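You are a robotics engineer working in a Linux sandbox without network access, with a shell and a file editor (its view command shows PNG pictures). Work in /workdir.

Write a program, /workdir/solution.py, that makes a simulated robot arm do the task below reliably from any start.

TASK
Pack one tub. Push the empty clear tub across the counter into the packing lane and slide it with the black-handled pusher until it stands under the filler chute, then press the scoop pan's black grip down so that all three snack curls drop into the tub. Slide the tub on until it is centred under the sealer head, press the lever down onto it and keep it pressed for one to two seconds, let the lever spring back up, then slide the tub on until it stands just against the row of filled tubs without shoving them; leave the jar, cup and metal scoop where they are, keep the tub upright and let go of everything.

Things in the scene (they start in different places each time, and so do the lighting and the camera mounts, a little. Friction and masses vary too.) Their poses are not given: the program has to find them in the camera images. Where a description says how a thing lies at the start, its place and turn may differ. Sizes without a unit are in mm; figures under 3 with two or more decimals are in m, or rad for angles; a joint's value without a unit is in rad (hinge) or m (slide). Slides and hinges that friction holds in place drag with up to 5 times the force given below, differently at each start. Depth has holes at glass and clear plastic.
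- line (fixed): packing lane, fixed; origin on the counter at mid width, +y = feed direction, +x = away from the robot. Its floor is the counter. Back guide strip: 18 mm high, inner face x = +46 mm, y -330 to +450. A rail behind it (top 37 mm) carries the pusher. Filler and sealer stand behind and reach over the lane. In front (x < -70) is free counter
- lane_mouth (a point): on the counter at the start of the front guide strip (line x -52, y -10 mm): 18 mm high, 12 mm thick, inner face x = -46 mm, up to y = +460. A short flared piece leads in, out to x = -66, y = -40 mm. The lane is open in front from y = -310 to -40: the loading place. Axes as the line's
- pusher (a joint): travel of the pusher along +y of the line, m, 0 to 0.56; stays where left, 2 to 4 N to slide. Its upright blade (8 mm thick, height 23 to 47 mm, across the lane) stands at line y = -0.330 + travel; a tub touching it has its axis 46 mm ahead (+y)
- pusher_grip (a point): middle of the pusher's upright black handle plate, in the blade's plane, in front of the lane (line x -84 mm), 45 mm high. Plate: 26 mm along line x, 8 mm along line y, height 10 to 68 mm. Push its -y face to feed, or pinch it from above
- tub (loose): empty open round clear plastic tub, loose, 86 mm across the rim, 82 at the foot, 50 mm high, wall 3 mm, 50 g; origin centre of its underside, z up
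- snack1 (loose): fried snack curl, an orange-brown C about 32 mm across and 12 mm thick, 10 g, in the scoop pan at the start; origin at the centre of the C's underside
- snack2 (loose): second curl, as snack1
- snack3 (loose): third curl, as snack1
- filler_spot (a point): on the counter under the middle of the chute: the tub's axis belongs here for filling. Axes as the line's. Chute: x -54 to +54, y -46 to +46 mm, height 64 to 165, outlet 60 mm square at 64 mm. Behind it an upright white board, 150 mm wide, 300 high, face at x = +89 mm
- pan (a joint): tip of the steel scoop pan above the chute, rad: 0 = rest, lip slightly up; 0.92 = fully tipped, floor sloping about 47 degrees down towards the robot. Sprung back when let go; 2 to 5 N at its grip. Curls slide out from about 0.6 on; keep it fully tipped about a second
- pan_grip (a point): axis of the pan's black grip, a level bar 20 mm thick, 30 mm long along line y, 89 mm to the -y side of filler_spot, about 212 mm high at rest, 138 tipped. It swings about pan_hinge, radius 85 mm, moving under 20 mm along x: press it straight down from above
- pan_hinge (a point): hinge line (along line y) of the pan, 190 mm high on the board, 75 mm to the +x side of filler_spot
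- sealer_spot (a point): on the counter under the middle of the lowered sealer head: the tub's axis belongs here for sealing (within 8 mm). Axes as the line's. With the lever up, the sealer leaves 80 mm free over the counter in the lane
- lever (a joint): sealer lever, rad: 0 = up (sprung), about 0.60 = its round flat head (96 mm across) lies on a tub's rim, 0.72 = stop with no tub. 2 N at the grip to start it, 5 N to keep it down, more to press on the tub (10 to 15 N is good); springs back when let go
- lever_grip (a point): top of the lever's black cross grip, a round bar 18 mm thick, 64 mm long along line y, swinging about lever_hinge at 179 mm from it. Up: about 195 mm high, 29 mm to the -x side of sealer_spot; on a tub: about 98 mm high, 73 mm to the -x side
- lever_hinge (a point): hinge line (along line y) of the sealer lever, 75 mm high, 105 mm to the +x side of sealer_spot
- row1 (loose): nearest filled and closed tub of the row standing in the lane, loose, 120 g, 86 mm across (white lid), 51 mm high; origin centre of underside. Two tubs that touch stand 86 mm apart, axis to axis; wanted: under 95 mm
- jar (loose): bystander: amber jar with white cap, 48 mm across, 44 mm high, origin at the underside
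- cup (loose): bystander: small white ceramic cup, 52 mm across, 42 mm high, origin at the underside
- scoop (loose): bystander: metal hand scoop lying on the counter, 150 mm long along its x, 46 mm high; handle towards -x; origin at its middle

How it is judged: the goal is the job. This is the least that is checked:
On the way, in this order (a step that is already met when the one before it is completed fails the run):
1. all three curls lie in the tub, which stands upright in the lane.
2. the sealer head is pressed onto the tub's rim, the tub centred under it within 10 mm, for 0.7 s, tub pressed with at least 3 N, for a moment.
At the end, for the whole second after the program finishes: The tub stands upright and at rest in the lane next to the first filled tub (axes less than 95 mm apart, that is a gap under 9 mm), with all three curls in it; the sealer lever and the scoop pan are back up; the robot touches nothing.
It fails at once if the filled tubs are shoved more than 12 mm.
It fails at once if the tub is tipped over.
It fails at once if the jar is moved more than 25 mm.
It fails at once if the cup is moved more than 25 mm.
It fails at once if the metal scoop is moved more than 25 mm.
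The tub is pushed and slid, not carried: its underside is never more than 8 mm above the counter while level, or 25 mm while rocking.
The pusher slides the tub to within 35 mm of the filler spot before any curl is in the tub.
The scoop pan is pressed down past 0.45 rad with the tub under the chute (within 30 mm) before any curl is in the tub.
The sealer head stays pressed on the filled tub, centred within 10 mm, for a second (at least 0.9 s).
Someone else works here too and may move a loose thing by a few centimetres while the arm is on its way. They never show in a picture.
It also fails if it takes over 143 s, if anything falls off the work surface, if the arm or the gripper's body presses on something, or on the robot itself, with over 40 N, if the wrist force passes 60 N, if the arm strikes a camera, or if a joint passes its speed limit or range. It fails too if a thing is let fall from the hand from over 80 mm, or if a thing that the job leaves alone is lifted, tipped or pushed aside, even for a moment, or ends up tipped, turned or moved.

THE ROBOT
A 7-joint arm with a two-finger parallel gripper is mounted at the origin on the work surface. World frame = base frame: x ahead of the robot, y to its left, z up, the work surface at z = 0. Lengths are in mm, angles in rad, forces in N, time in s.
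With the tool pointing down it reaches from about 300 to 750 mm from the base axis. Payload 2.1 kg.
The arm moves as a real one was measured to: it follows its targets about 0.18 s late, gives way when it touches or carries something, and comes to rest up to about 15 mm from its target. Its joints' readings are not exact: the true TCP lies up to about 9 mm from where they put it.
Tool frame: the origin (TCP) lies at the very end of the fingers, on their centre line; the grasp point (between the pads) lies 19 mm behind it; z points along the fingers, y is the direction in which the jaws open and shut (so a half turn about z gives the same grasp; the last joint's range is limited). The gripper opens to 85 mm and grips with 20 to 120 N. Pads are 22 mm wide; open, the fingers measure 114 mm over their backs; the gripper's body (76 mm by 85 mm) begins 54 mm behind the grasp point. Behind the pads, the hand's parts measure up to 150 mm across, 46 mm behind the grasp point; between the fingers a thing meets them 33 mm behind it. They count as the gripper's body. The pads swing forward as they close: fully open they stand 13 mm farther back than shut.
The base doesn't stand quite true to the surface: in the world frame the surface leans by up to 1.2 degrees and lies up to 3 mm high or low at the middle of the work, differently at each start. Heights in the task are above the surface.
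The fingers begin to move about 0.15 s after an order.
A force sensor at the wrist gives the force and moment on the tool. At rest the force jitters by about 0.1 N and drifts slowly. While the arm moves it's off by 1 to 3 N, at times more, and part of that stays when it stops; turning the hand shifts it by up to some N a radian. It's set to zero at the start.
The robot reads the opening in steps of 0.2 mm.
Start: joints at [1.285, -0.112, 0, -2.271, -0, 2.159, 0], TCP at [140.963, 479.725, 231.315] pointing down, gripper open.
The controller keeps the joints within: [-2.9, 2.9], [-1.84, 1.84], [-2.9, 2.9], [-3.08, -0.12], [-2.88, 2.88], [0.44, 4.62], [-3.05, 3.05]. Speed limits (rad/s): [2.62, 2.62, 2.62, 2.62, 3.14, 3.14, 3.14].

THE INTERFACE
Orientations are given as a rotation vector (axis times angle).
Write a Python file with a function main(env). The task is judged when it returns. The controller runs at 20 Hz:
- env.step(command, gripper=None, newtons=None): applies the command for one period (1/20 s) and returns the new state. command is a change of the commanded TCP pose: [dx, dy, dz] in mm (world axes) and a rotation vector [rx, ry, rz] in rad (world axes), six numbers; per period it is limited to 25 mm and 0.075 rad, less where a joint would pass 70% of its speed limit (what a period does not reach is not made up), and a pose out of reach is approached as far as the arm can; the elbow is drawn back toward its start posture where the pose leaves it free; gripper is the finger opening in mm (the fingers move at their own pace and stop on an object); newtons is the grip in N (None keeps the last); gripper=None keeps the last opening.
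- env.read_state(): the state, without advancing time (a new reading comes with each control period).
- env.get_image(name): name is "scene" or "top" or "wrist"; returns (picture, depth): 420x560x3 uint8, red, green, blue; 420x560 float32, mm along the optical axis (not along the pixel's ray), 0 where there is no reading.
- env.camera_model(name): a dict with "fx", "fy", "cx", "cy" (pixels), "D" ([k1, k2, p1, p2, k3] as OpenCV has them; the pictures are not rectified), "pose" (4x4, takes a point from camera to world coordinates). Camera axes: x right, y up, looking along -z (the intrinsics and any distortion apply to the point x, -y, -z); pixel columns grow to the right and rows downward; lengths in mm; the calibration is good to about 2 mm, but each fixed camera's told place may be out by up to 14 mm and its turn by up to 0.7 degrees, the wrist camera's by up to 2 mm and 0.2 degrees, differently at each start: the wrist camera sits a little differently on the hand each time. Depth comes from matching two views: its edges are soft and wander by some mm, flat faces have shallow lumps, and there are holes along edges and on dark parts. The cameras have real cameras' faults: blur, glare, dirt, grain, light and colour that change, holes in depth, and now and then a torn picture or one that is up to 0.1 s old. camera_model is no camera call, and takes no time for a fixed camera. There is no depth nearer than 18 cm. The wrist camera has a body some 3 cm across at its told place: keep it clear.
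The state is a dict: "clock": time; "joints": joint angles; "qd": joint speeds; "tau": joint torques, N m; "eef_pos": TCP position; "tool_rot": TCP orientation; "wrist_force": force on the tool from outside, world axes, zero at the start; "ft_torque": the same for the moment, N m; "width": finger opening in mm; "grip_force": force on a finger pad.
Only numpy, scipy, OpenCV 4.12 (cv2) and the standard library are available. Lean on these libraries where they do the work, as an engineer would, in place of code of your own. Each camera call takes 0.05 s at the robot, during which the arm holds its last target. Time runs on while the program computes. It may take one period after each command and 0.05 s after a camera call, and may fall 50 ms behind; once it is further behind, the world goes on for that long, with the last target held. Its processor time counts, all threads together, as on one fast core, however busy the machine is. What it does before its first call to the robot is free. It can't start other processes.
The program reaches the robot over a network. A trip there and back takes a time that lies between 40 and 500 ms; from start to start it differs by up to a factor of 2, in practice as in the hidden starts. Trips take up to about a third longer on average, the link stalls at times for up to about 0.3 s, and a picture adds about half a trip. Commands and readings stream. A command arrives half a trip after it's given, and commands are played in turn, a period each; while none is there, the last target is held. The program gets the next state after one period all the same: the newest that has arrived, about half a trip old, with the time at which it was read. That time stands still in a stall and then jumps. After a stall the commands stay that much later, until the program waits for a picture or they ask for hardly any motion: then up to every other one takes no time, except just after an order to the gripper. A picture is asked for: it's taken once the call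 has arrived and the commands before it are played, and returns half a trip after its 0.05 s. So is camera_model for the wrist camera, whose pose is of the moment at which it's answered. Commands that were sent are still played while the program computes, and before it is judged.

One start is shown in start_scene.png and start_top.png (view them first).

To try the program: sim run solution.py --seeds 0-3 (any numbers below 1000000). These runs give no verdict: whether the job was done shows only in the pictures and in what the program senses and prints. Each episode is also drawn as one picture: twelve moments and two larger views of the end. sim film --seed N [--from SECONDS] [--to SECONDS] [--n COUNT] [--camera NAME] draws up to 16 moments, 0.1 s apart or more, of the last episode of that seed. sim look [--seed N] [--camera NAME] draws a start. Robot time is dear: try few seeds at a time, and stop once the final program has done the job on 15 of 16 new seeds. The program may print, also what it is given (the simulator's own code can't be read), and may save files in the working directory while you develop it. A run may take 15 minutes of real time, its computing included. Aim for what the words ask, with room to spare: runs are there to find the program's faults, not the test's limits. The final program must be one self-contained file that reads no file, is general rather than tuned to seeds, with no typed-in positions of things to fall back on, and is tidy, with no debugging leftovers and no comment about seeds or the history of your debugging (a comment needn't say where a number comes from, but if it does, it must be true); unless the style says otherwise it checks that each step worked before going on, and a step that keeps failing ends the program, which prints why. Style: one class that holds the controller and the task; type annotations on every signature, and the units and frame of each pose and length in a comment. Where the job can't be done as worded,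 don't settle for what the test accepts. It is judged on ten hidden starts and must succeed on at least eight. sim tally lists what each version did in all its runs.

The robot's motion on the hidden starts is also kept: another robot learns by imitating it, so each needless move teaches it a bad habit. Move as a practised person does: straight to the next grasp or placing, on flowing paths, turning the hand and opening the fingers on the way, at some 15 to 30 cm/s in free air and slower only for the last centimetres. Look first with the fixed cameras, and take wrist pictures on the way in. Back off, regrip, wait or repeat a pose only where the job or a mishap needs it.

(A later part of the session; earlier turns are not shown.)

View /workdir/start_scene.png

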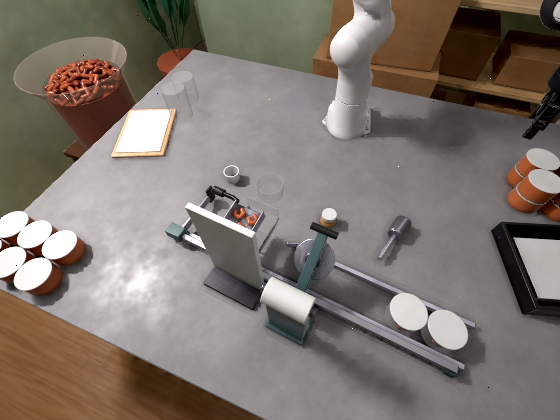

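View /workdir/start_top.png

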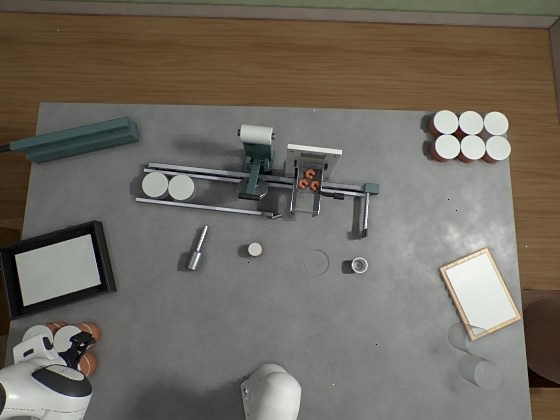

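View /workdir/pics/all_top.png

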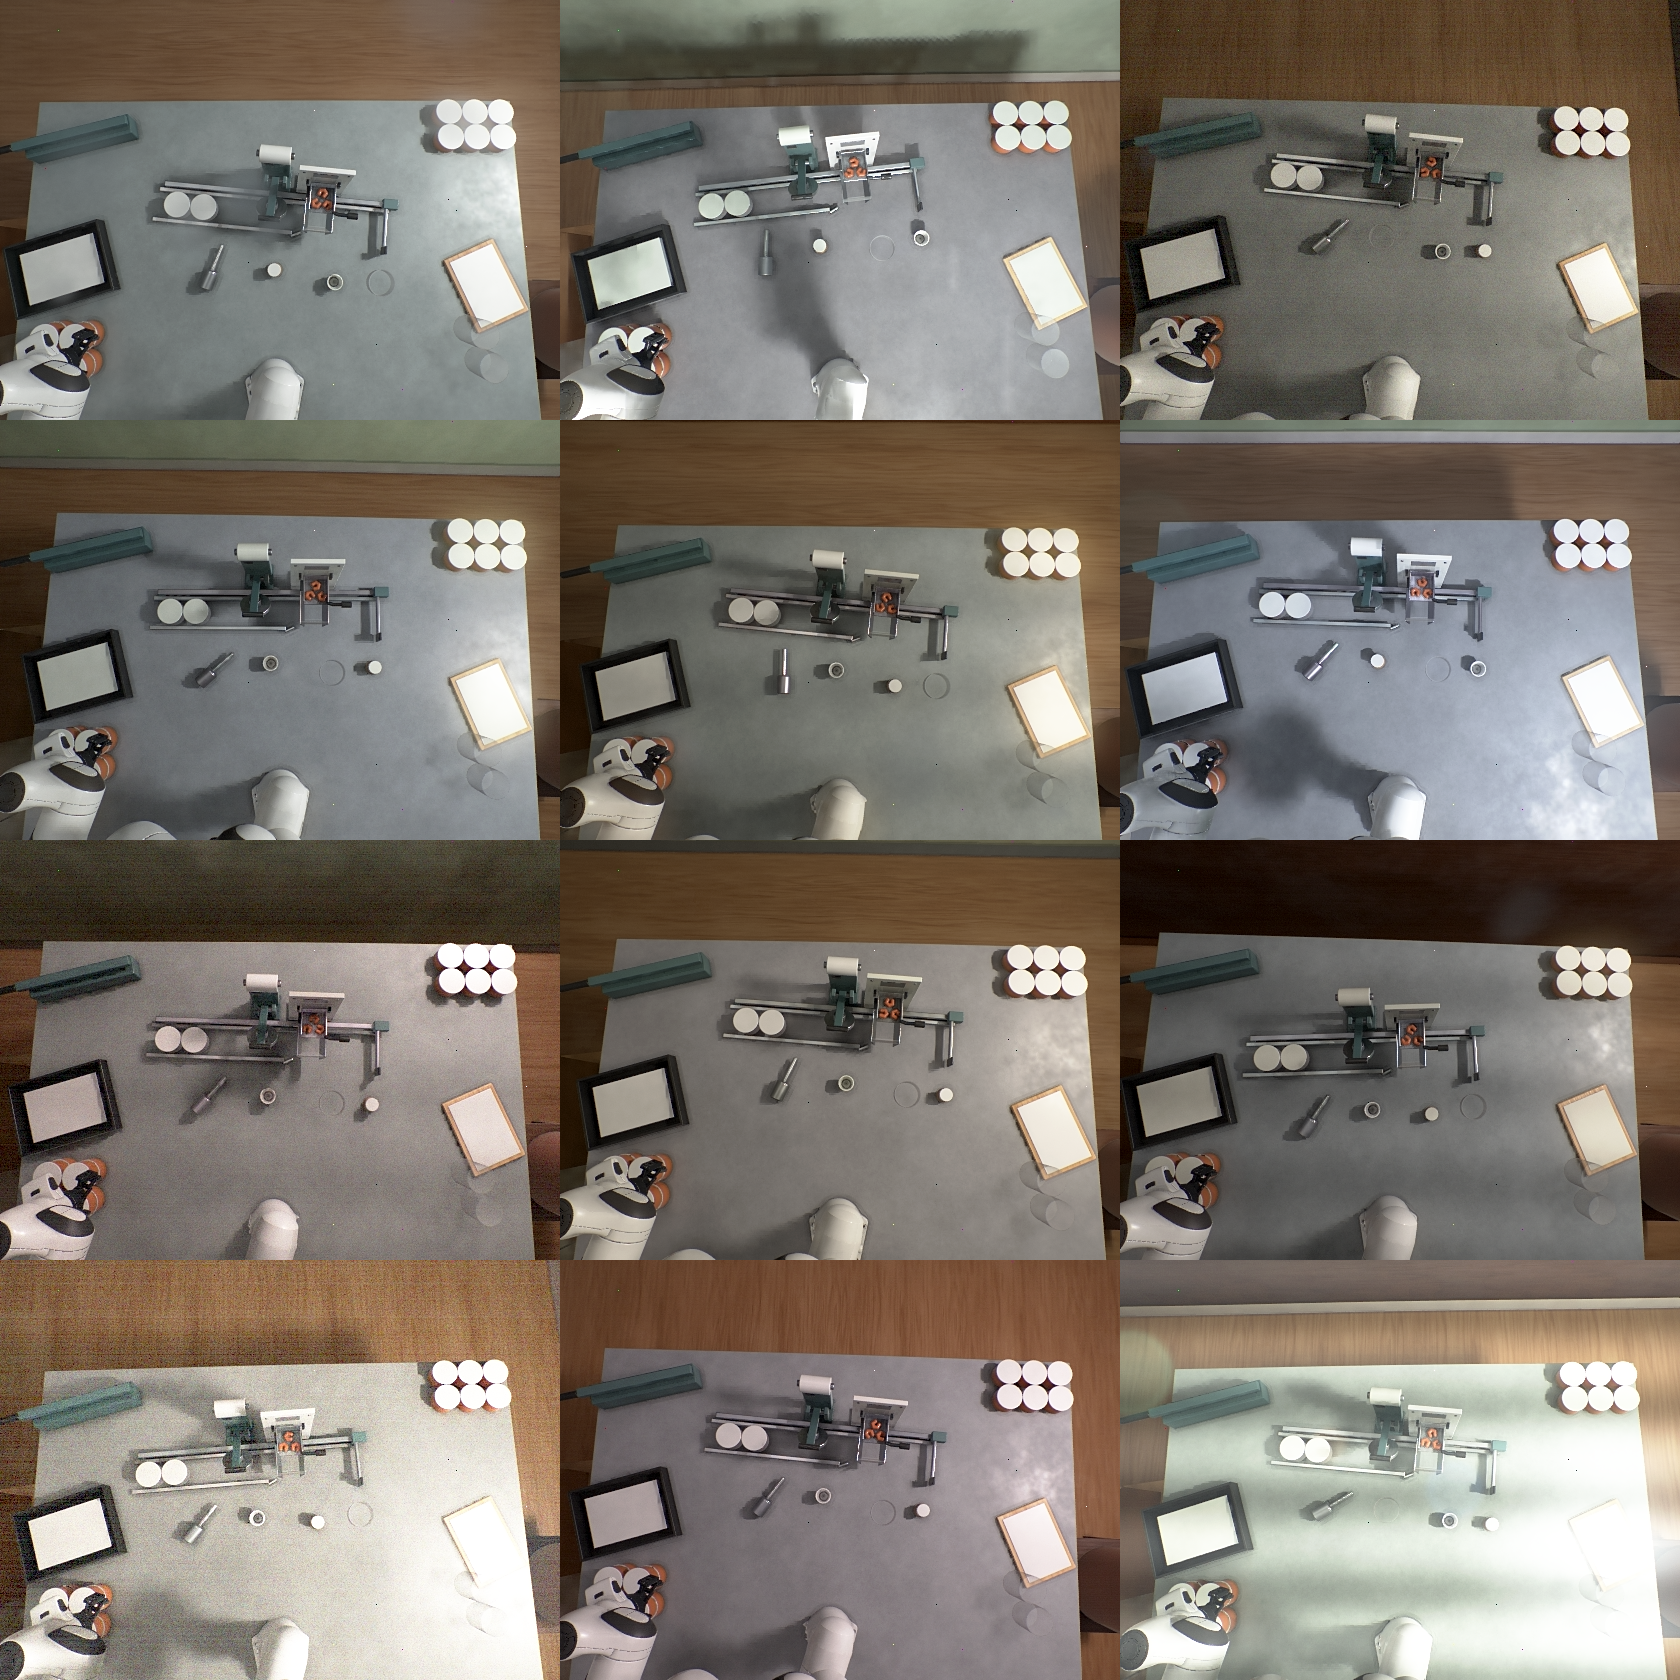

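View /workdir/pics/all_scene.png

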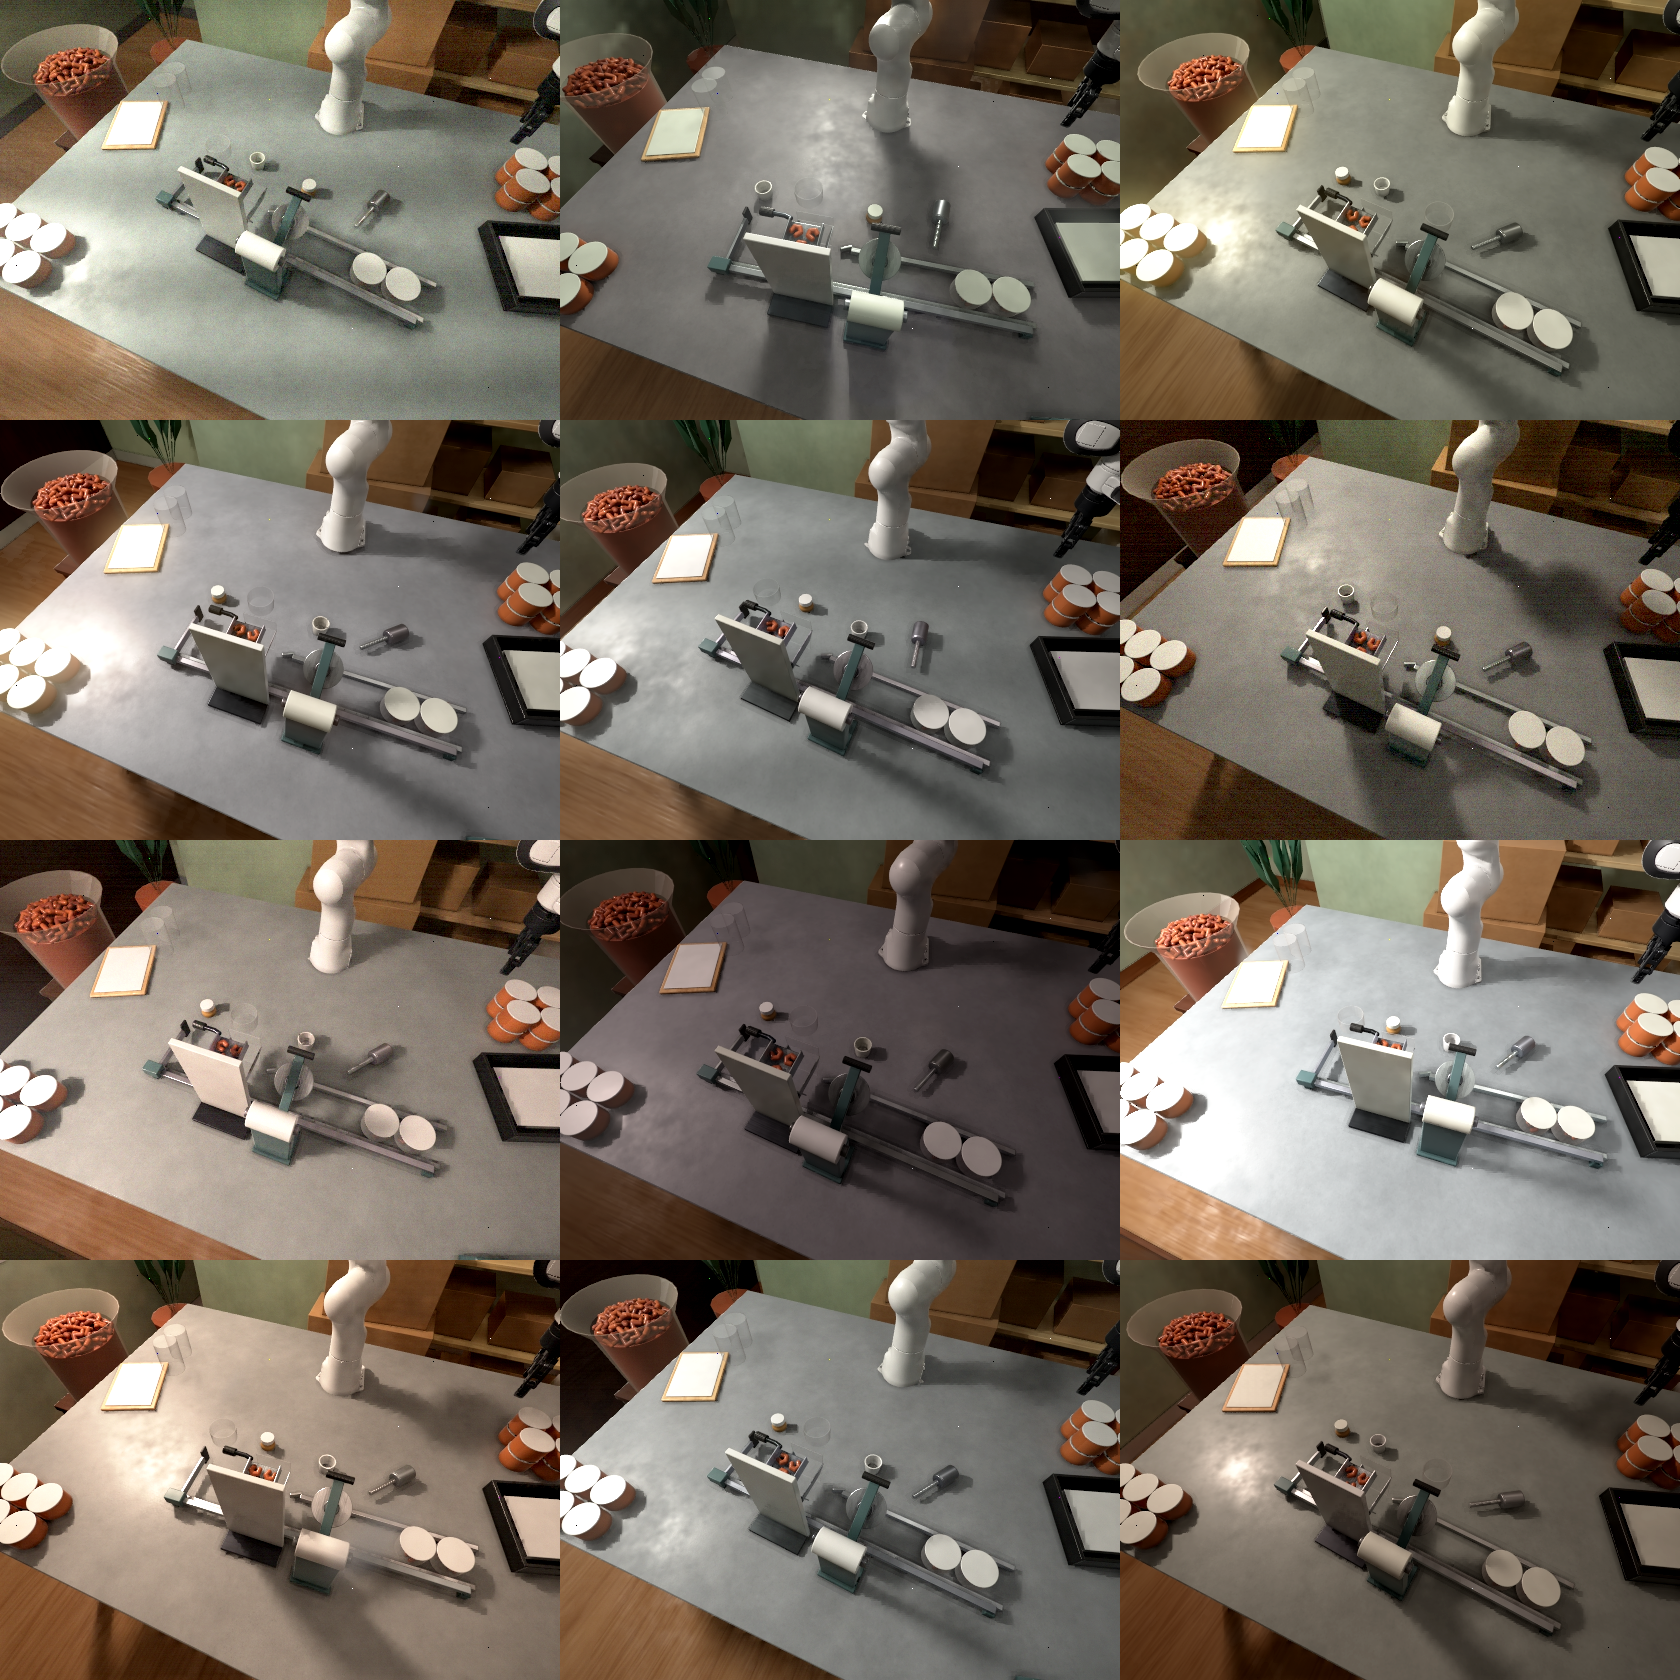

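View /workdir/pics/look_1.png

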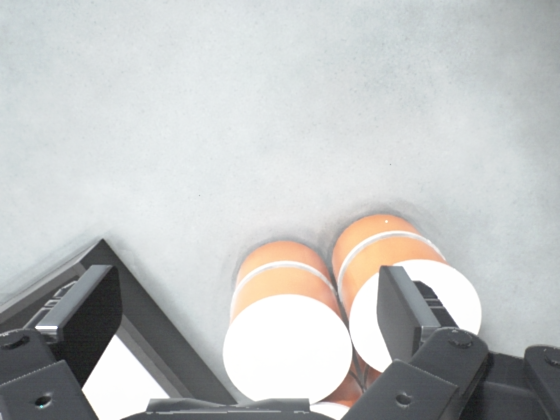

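```bash
cd /workdir; cat > dev/u.py <<'E'
import pickle,numpy as np,cv2
def load(i): return pickle.load(open(f'/workdir/data/s{i}.pkl','rb'))
def K(m): return np.array([[m['fx'],0,m['cx']],[0,m['fy'],m['cy']],[0,0,1]])
def cloud(dep,m):
    v,u=np.mgrid[:420,:560]
    n=cv2.undistortPoints(np.stack([u,v],-1).reshape(-1,1,2).astype(np.float32),K(m),m['D']).reshape(420,560,2)
    p=np.stack([n[...,0]*dep,-n[...,1]*dep,-dep],-1)
    return p@m['pose'][:3,:3].T+m['pose'][:3,3]
def proj(P,m):
    P=np.asarray(P,float);q=(P.reshape(-1,3)-m['pose'][:3,3])@m['pose'][:3,:3]*[1,-1,-1]
    return cv2.projectPoints(q,np.zeros(3),np.zeros(3),K(m),m['D'])[0].reshape(P.shape[:-1]+(2,))
def col(z,lo,hi,bad=None):
    c=cv2.applyColorMap(np.clip((z-lo)/(hi-lo)*255,0,255).astype(np.uint8),cv2.COLORMAP_TURBO)
    if bad is not None: c[bad]=255
    return c
E
cat > dev/v2.py <<'E'
from u import *
rows=[]
for i in (2,11,0):
    d=load(i);r=[]
    for cam,sl in (('top',np.s_[100:310,120:420]),('scene',np.s_[130:340,140:440])):
        im,dep=d[cam][0];P=cloud(dep,d[cam+'_m'])
        r.append(cv2.resize(col(P[...,2],-20,100,dep==0)[sl],None,fx=3,fy=3,interpolation=0))
    rows.append(np.hstack(r))
cv2.imwrite('pics/a.png',np.vstack(rows))
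a=cv2.imread('start_top.png')[110:290,125:395];b=cv2.imread('start_scene.png')[150:350,150:420]
cv2.imwrite('pics/b.png',cv2.resize(np.vstack([a,b]),None,fx=4,fy=4,interpolation=cv2.INTER_CUBIC))
E
python3 dev/v2.py
```

View /workdir/pics/a.png

View /workdir/pics/b.png

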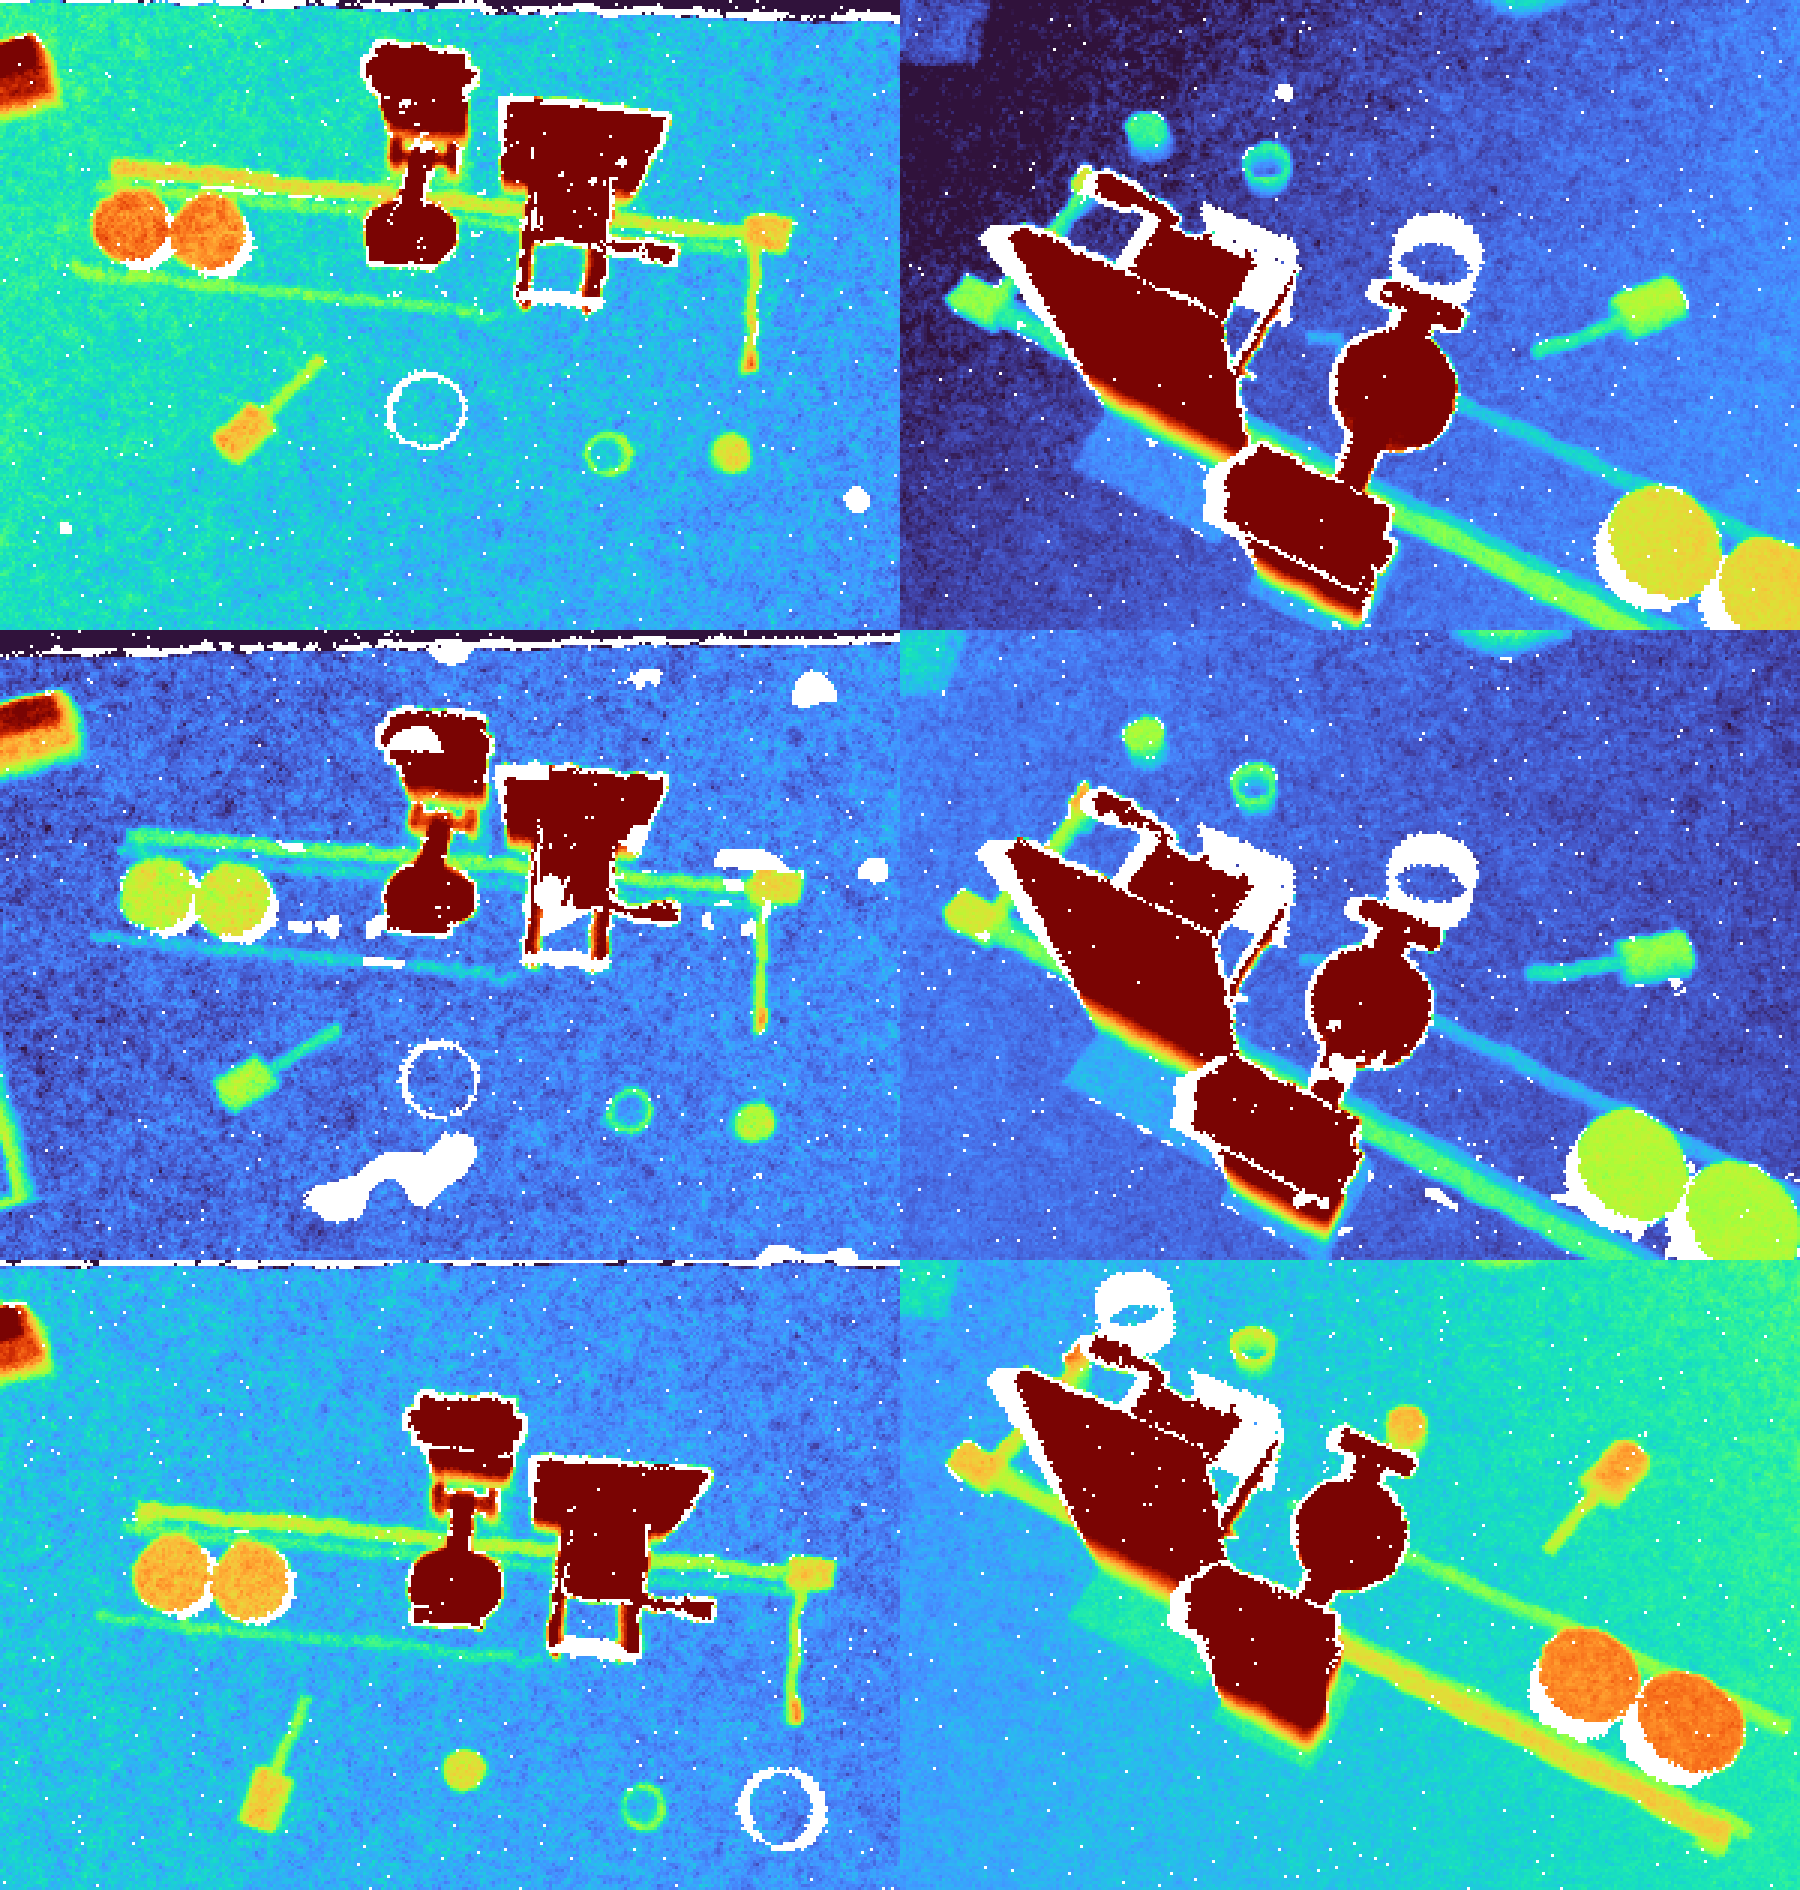

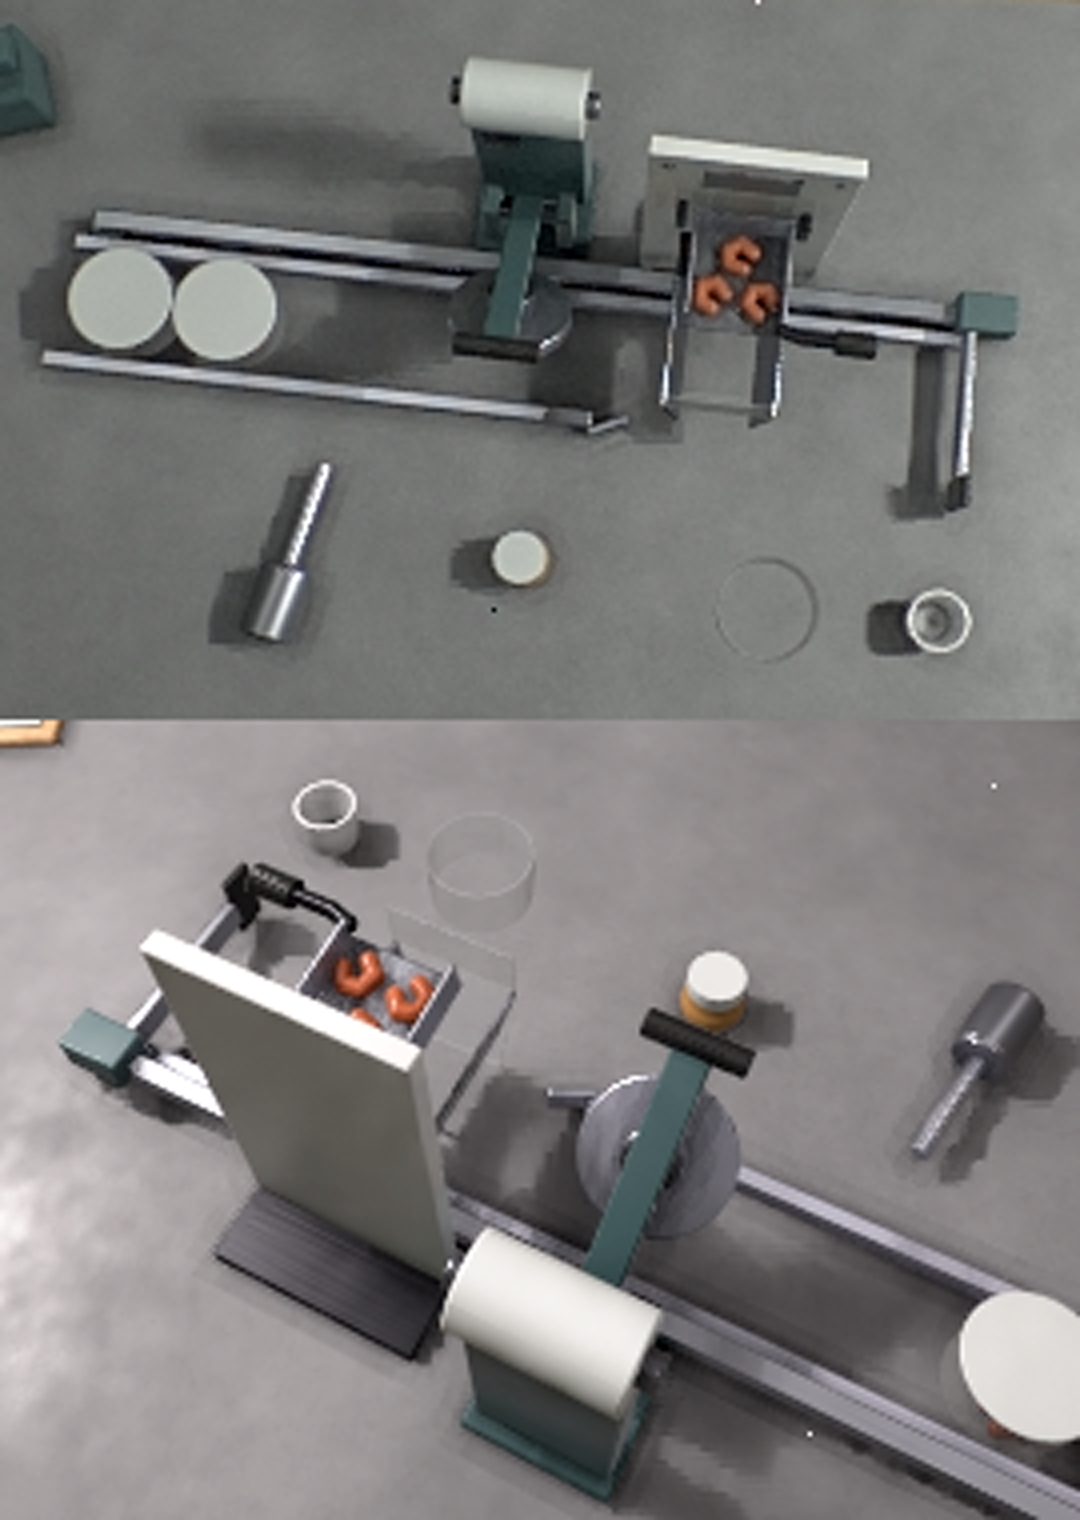

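```bash
cd /workdir; cat >> dev/u.py <<'E'
def plane(P,ok):
    Q=P[ok][::7];A=np.c_[Q[:,:2],np.ones(len(Q))];c=np.array([0,0,np.median(Q[:,2])])
    for t in (30,15,8,6,5):
        k=abs(Q[:,2]-A@c)<t;c=np.linalg.lstsq(A[k],Q[k,2],rcond=None)[0]
    return c
def level(dep,m):
    P=cloud(dep,m);ok=(dep>0)&(P[...,0]>200)&(P[...,0]<850)&(abs(P[...,1])<500)&(abs(P[...,2])<60)
    c=plane(P,ok);o=m['pose'][:3,3]
    h=P[...,2]-P[...,:2]@c[:2]-c[2];H=o[2]-o[:2]@c[:2]-c[2]
    h=h*o[2]/H
    R=cloud(np.ones_like(dep),m)-o
    return o+R*((h-o[2])/R[...,2])[...,None],c
def fitline(P,dep):
    from scipy import ndimage as N
    Q=P[(dep>0)&(P[...,2]>9)&(P[...,2]<50)&(P[...,0]>400)&(P[...,0]<800)&(abs(P[...,1])<520)]
    G=np.zeros((300,600),np.float32);G[((Q[:,0]-300)/2).astype(int),((Q[:,1]+600)/2).astype(int)]=1
    G=cv2.GaussianBlur(G,(0,0),1.5)
    pts=np.array([(-52,y) for y in range(-10,460,6)]+[(74,y) for y in range(-330,450,6)]+[(x,-330) for x in range(-70,40,3)],float)
    best=(0,)
    for a in np.radians(np.arange(-15,15,.25)):
        p=pts@np.array([[np.cos(a),np.sin(a)],[-np.sin(a),np.cos(a)]])
        T=np.zeros((181,471),np.float32);T[np.round(p[:,0]/2+90).astype(int),np.round(p[:,1]/2+200).astype(int)]=1
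        s=cv2.matchTemplate(G,T,cv2.TM_CCORR);_,v,_,l=cv2.minMaxLoc(s)
        if v>best[0]:best=(v,(l[1]+90)*2+301,(l[0]+200)*2-599,a)
    return best[1:]
E
cat > dev/v3.py <<'E'
from u import *
ims=[]
for i in range(12):
    d=load(i);im,dep=d['top'][0];m=d['top_m'];P,c=level(dep,m);x,y,a=fitline(P,dep);print(i,x,y,np.degrees(a).round(1),c.round(3),level(d['scene'][0][1],d['scene_m'])[1].round(3))
    R=np.array([[np.cos(a),-np.sin(a)],[np.sin(a),np.cos(a)]])
    o=m['pose'][:3,3];Ry=cloud(np.ones_like(dep),m)-o;Hh=(o+Ry*((45-o[2])/Ry[...,2])[...,None])[dep==0]
    Q=P[dep>0];Q=Q[np.argsort(Q[:,2])];Q=Q[Q[:,2]>9];L=(Q[:,:2]-[x,y])@R
    img=np.zeros((330,600,3),np.uint8);C=col(Q[:,2:],0,260)[:,0]
    for g in range(-400,600,100):cv2.line(img,(int((500-g)/1.5),0),(int((500-g)/1.5),400),(70,70,70));cv2.line(img,(0,int((200-g)/1.5)),(600,int((200-g)/1.5)),(70,70,70))
    for l in (Hh[:,:2]-[x,y])@R: cv2.circle(img,(int((500-l[1])/1.5),int((200-l[0])/1.5)),1,(255,255,255),-1)
    for l,cc in zip(L,C): cv2.circle(img,(int((500-l[1])/1.5),int((200-l[0])/1.5)),1,cc.tolist(),-1)
    ims.append(img)
cv2.imwrite('pics/a.png',np.vstack([np.hstack(ims[i*3:i*3+3]) for i in range(4)]))
E
python3 dev/v3.py
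```

View /workdir/pics/a.png

```text
Traceback (most recent call last):
  File "/workdir/dev/v3.py", line 4, in <module>
    d=load(i);im,dep=d['top'][0];m=d['top_m'];P,c=level(dep,m);x,y,a=fitline(P,dep);print(i,x,y,np.degrees(a).round(1),c.round(3),level(d['scene'][0][1],d['scene_m'])[1].round(3))
                                                                     ~~~~~~~^^^^^^^
  File "/workdir/dev/u.py", line 37, in fitline
    T=np.zeros((181,471),np.float32);T[np.round(p[:,0]/2+90).astype(int),np.round(p[:,1]/2+200).astype(int)]=1
                                     ~^^^^^^^^^^^^^^^^^^^^^^^^^^^^^^^^^^^^^^^^^^^^^^^^^^^^^^^^^^^^^^^^^^^^^^
IndexError: index 181 is out of bounds for axis 0 with size 181
```

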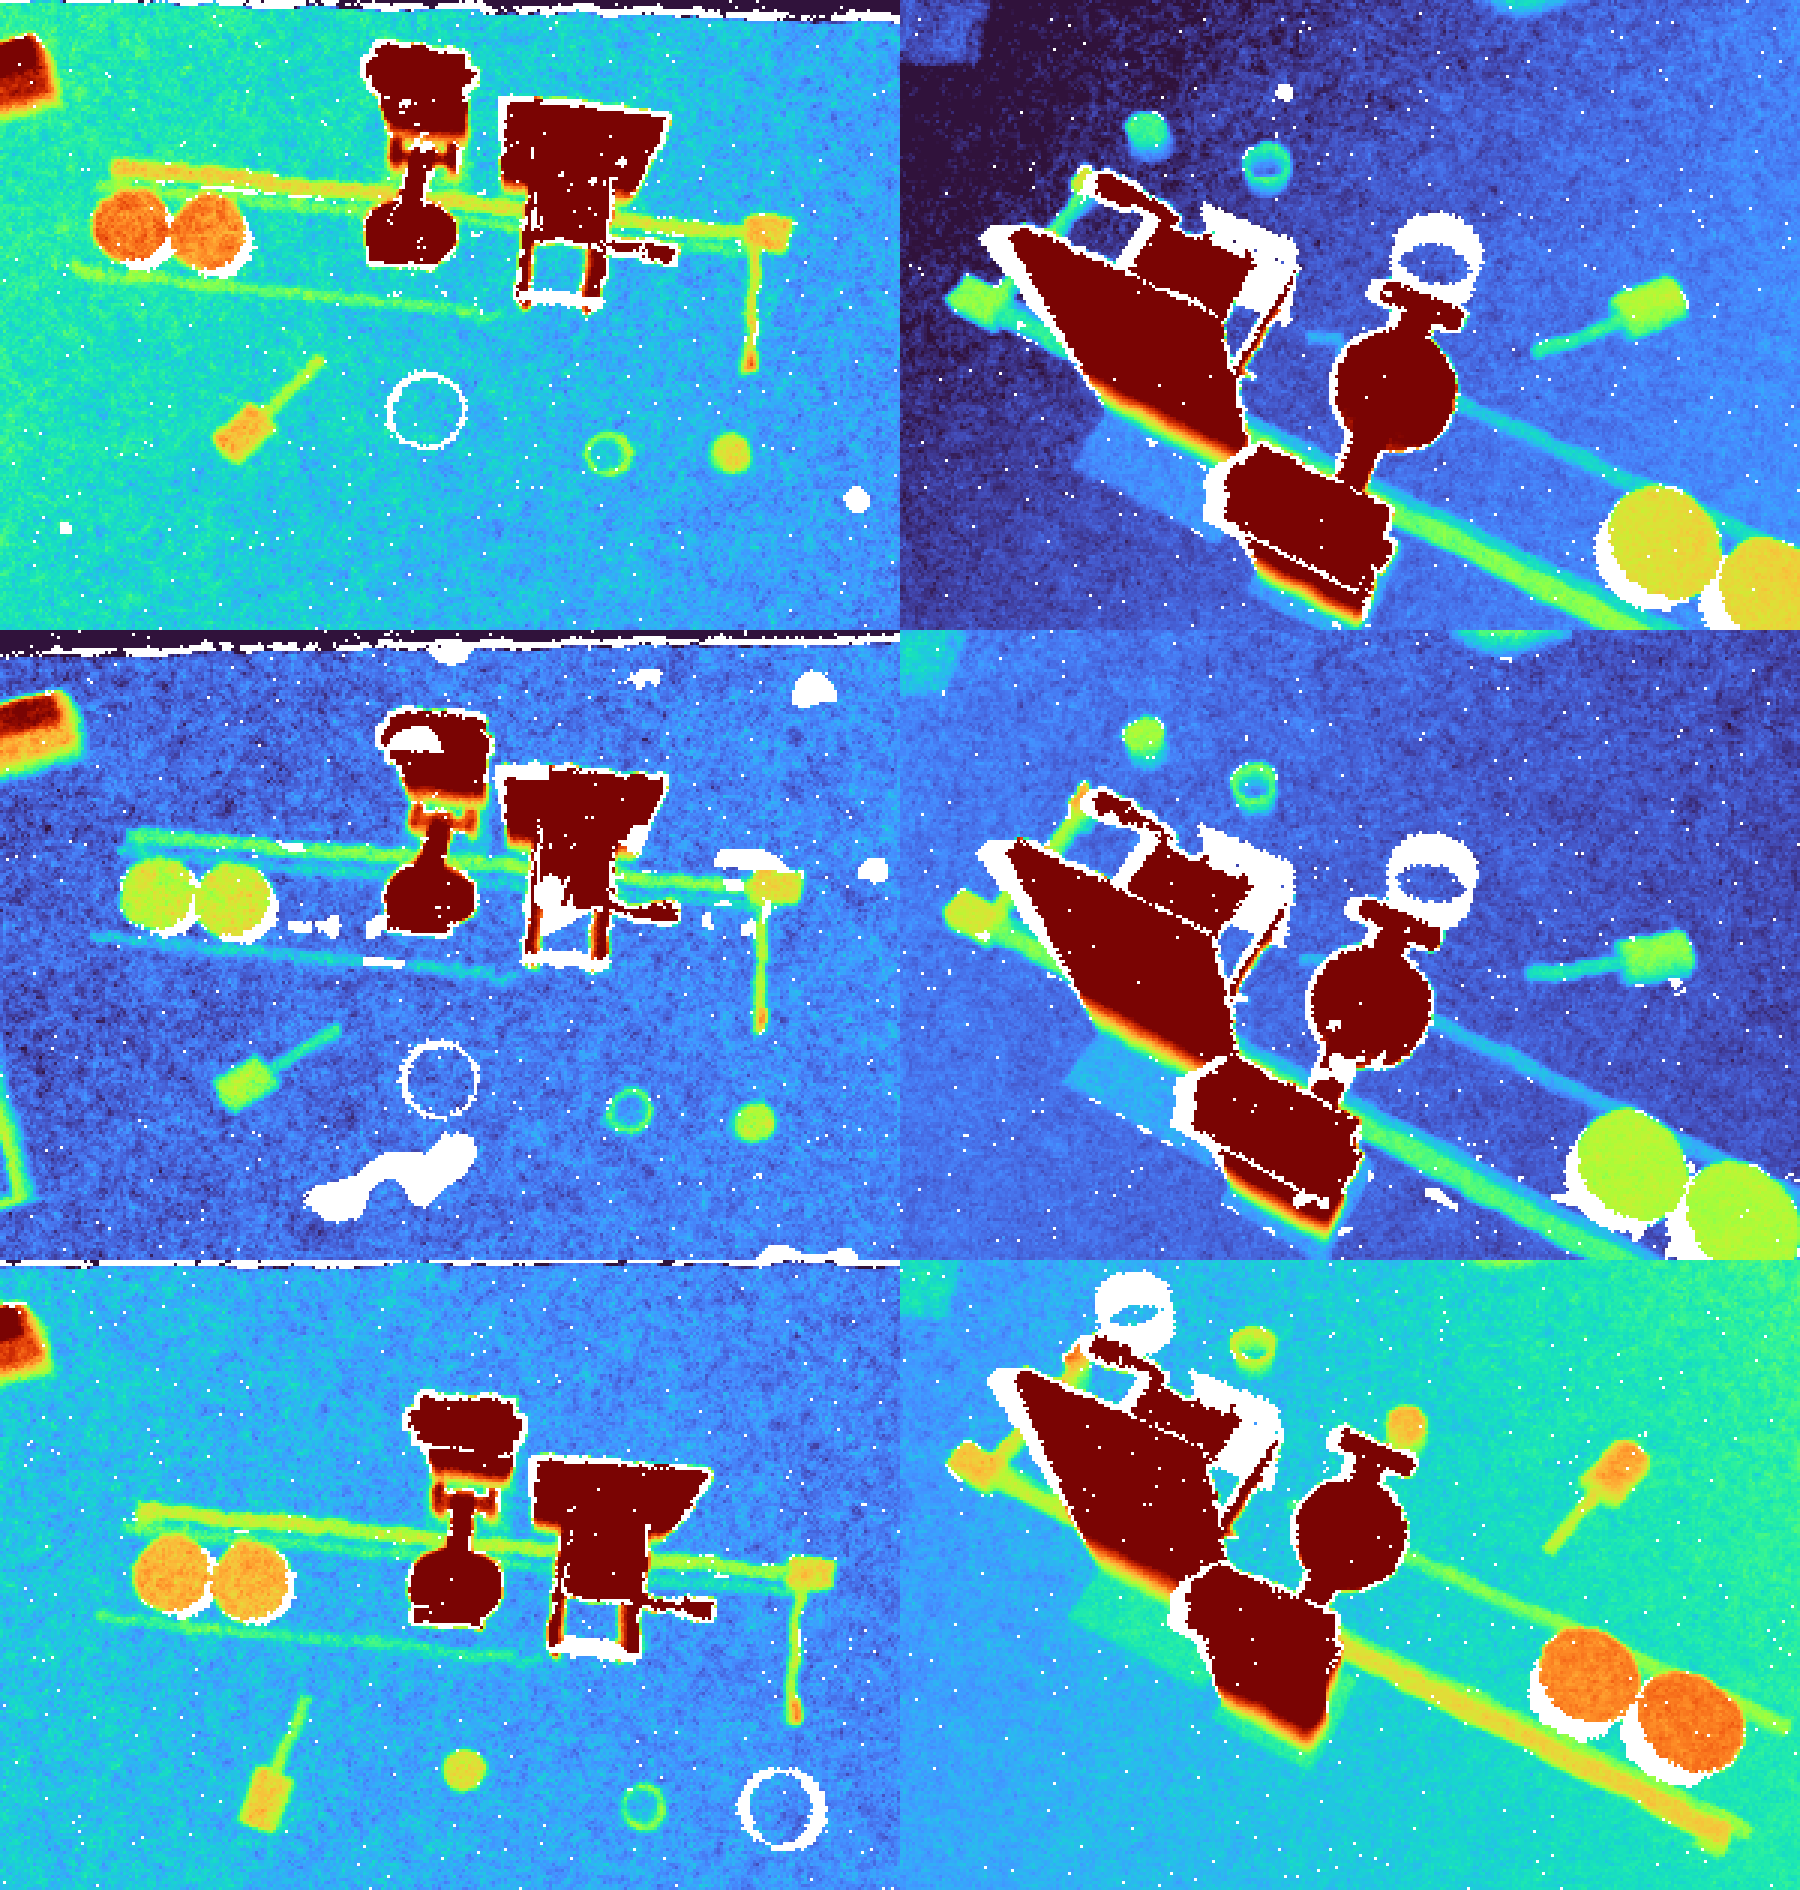

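```bash
cd /workdir; sed -i 's/(181,471)/(191,471)/' dev/u.py; python3 dev/v3.py
```

View /workdir/pics/a.png

```text
0 537 -33 -6.8 [-3.000e-03  1.300e-02  7.858e+00] [-9.0000e-03  2.0000e-02  1.8684e+01]
1 599 59 4.8 [-0.019  0.01   7.986] [-0.015  0.005  1.821]
2 637 5 -5.8 [8.000e-03 1.700e-02 8.451e+00] [ 4.000e-03  2.500e-02 -9.542e+00]
3 589 5 0.8 [ 1.700e-02 -2.000e-03 -4.993e+00] [ 2.2000e-02  2.0000e-03 -2.0474e+01]
4 575 -19 -6.2 [-0.016 -0.002 -0.986] [-1.8000e-02 -3.0000e-03  2.1653e+01]
5 611 45 -4.0 [-1.000e-03  1.800e-02 -5.805e+00] [-0.006  0.012  4.919]
6 573 -15 -1.5 [-1.3000e-02 -4.0000e-03  1.0649e+01] [-1.0000e-02  5.0000e-03  1.2119e+01]
7 617 -29 -3.7 [ 0.017  0.015 -5.944] [ 0.003  0.02  -1.198]
8 527 47 2.5 [-7.000e-03 -2.000e-03  6.917e+00] [-0.    -0.01  -5.761]
9 583 59 2.5 [-0.012 -0.008  7.711] [-0.01   0.002  1.281]
10 599 -3 -5.5 [-0.017  0.017  7.802] [-0.008  0.013  7.052]
11 579 19 -6.2 [ 1.000e-03 -8.000e-03 -2.429e+00] [ 2.000e-03 -9.000e-03 -7.425e+00]
```

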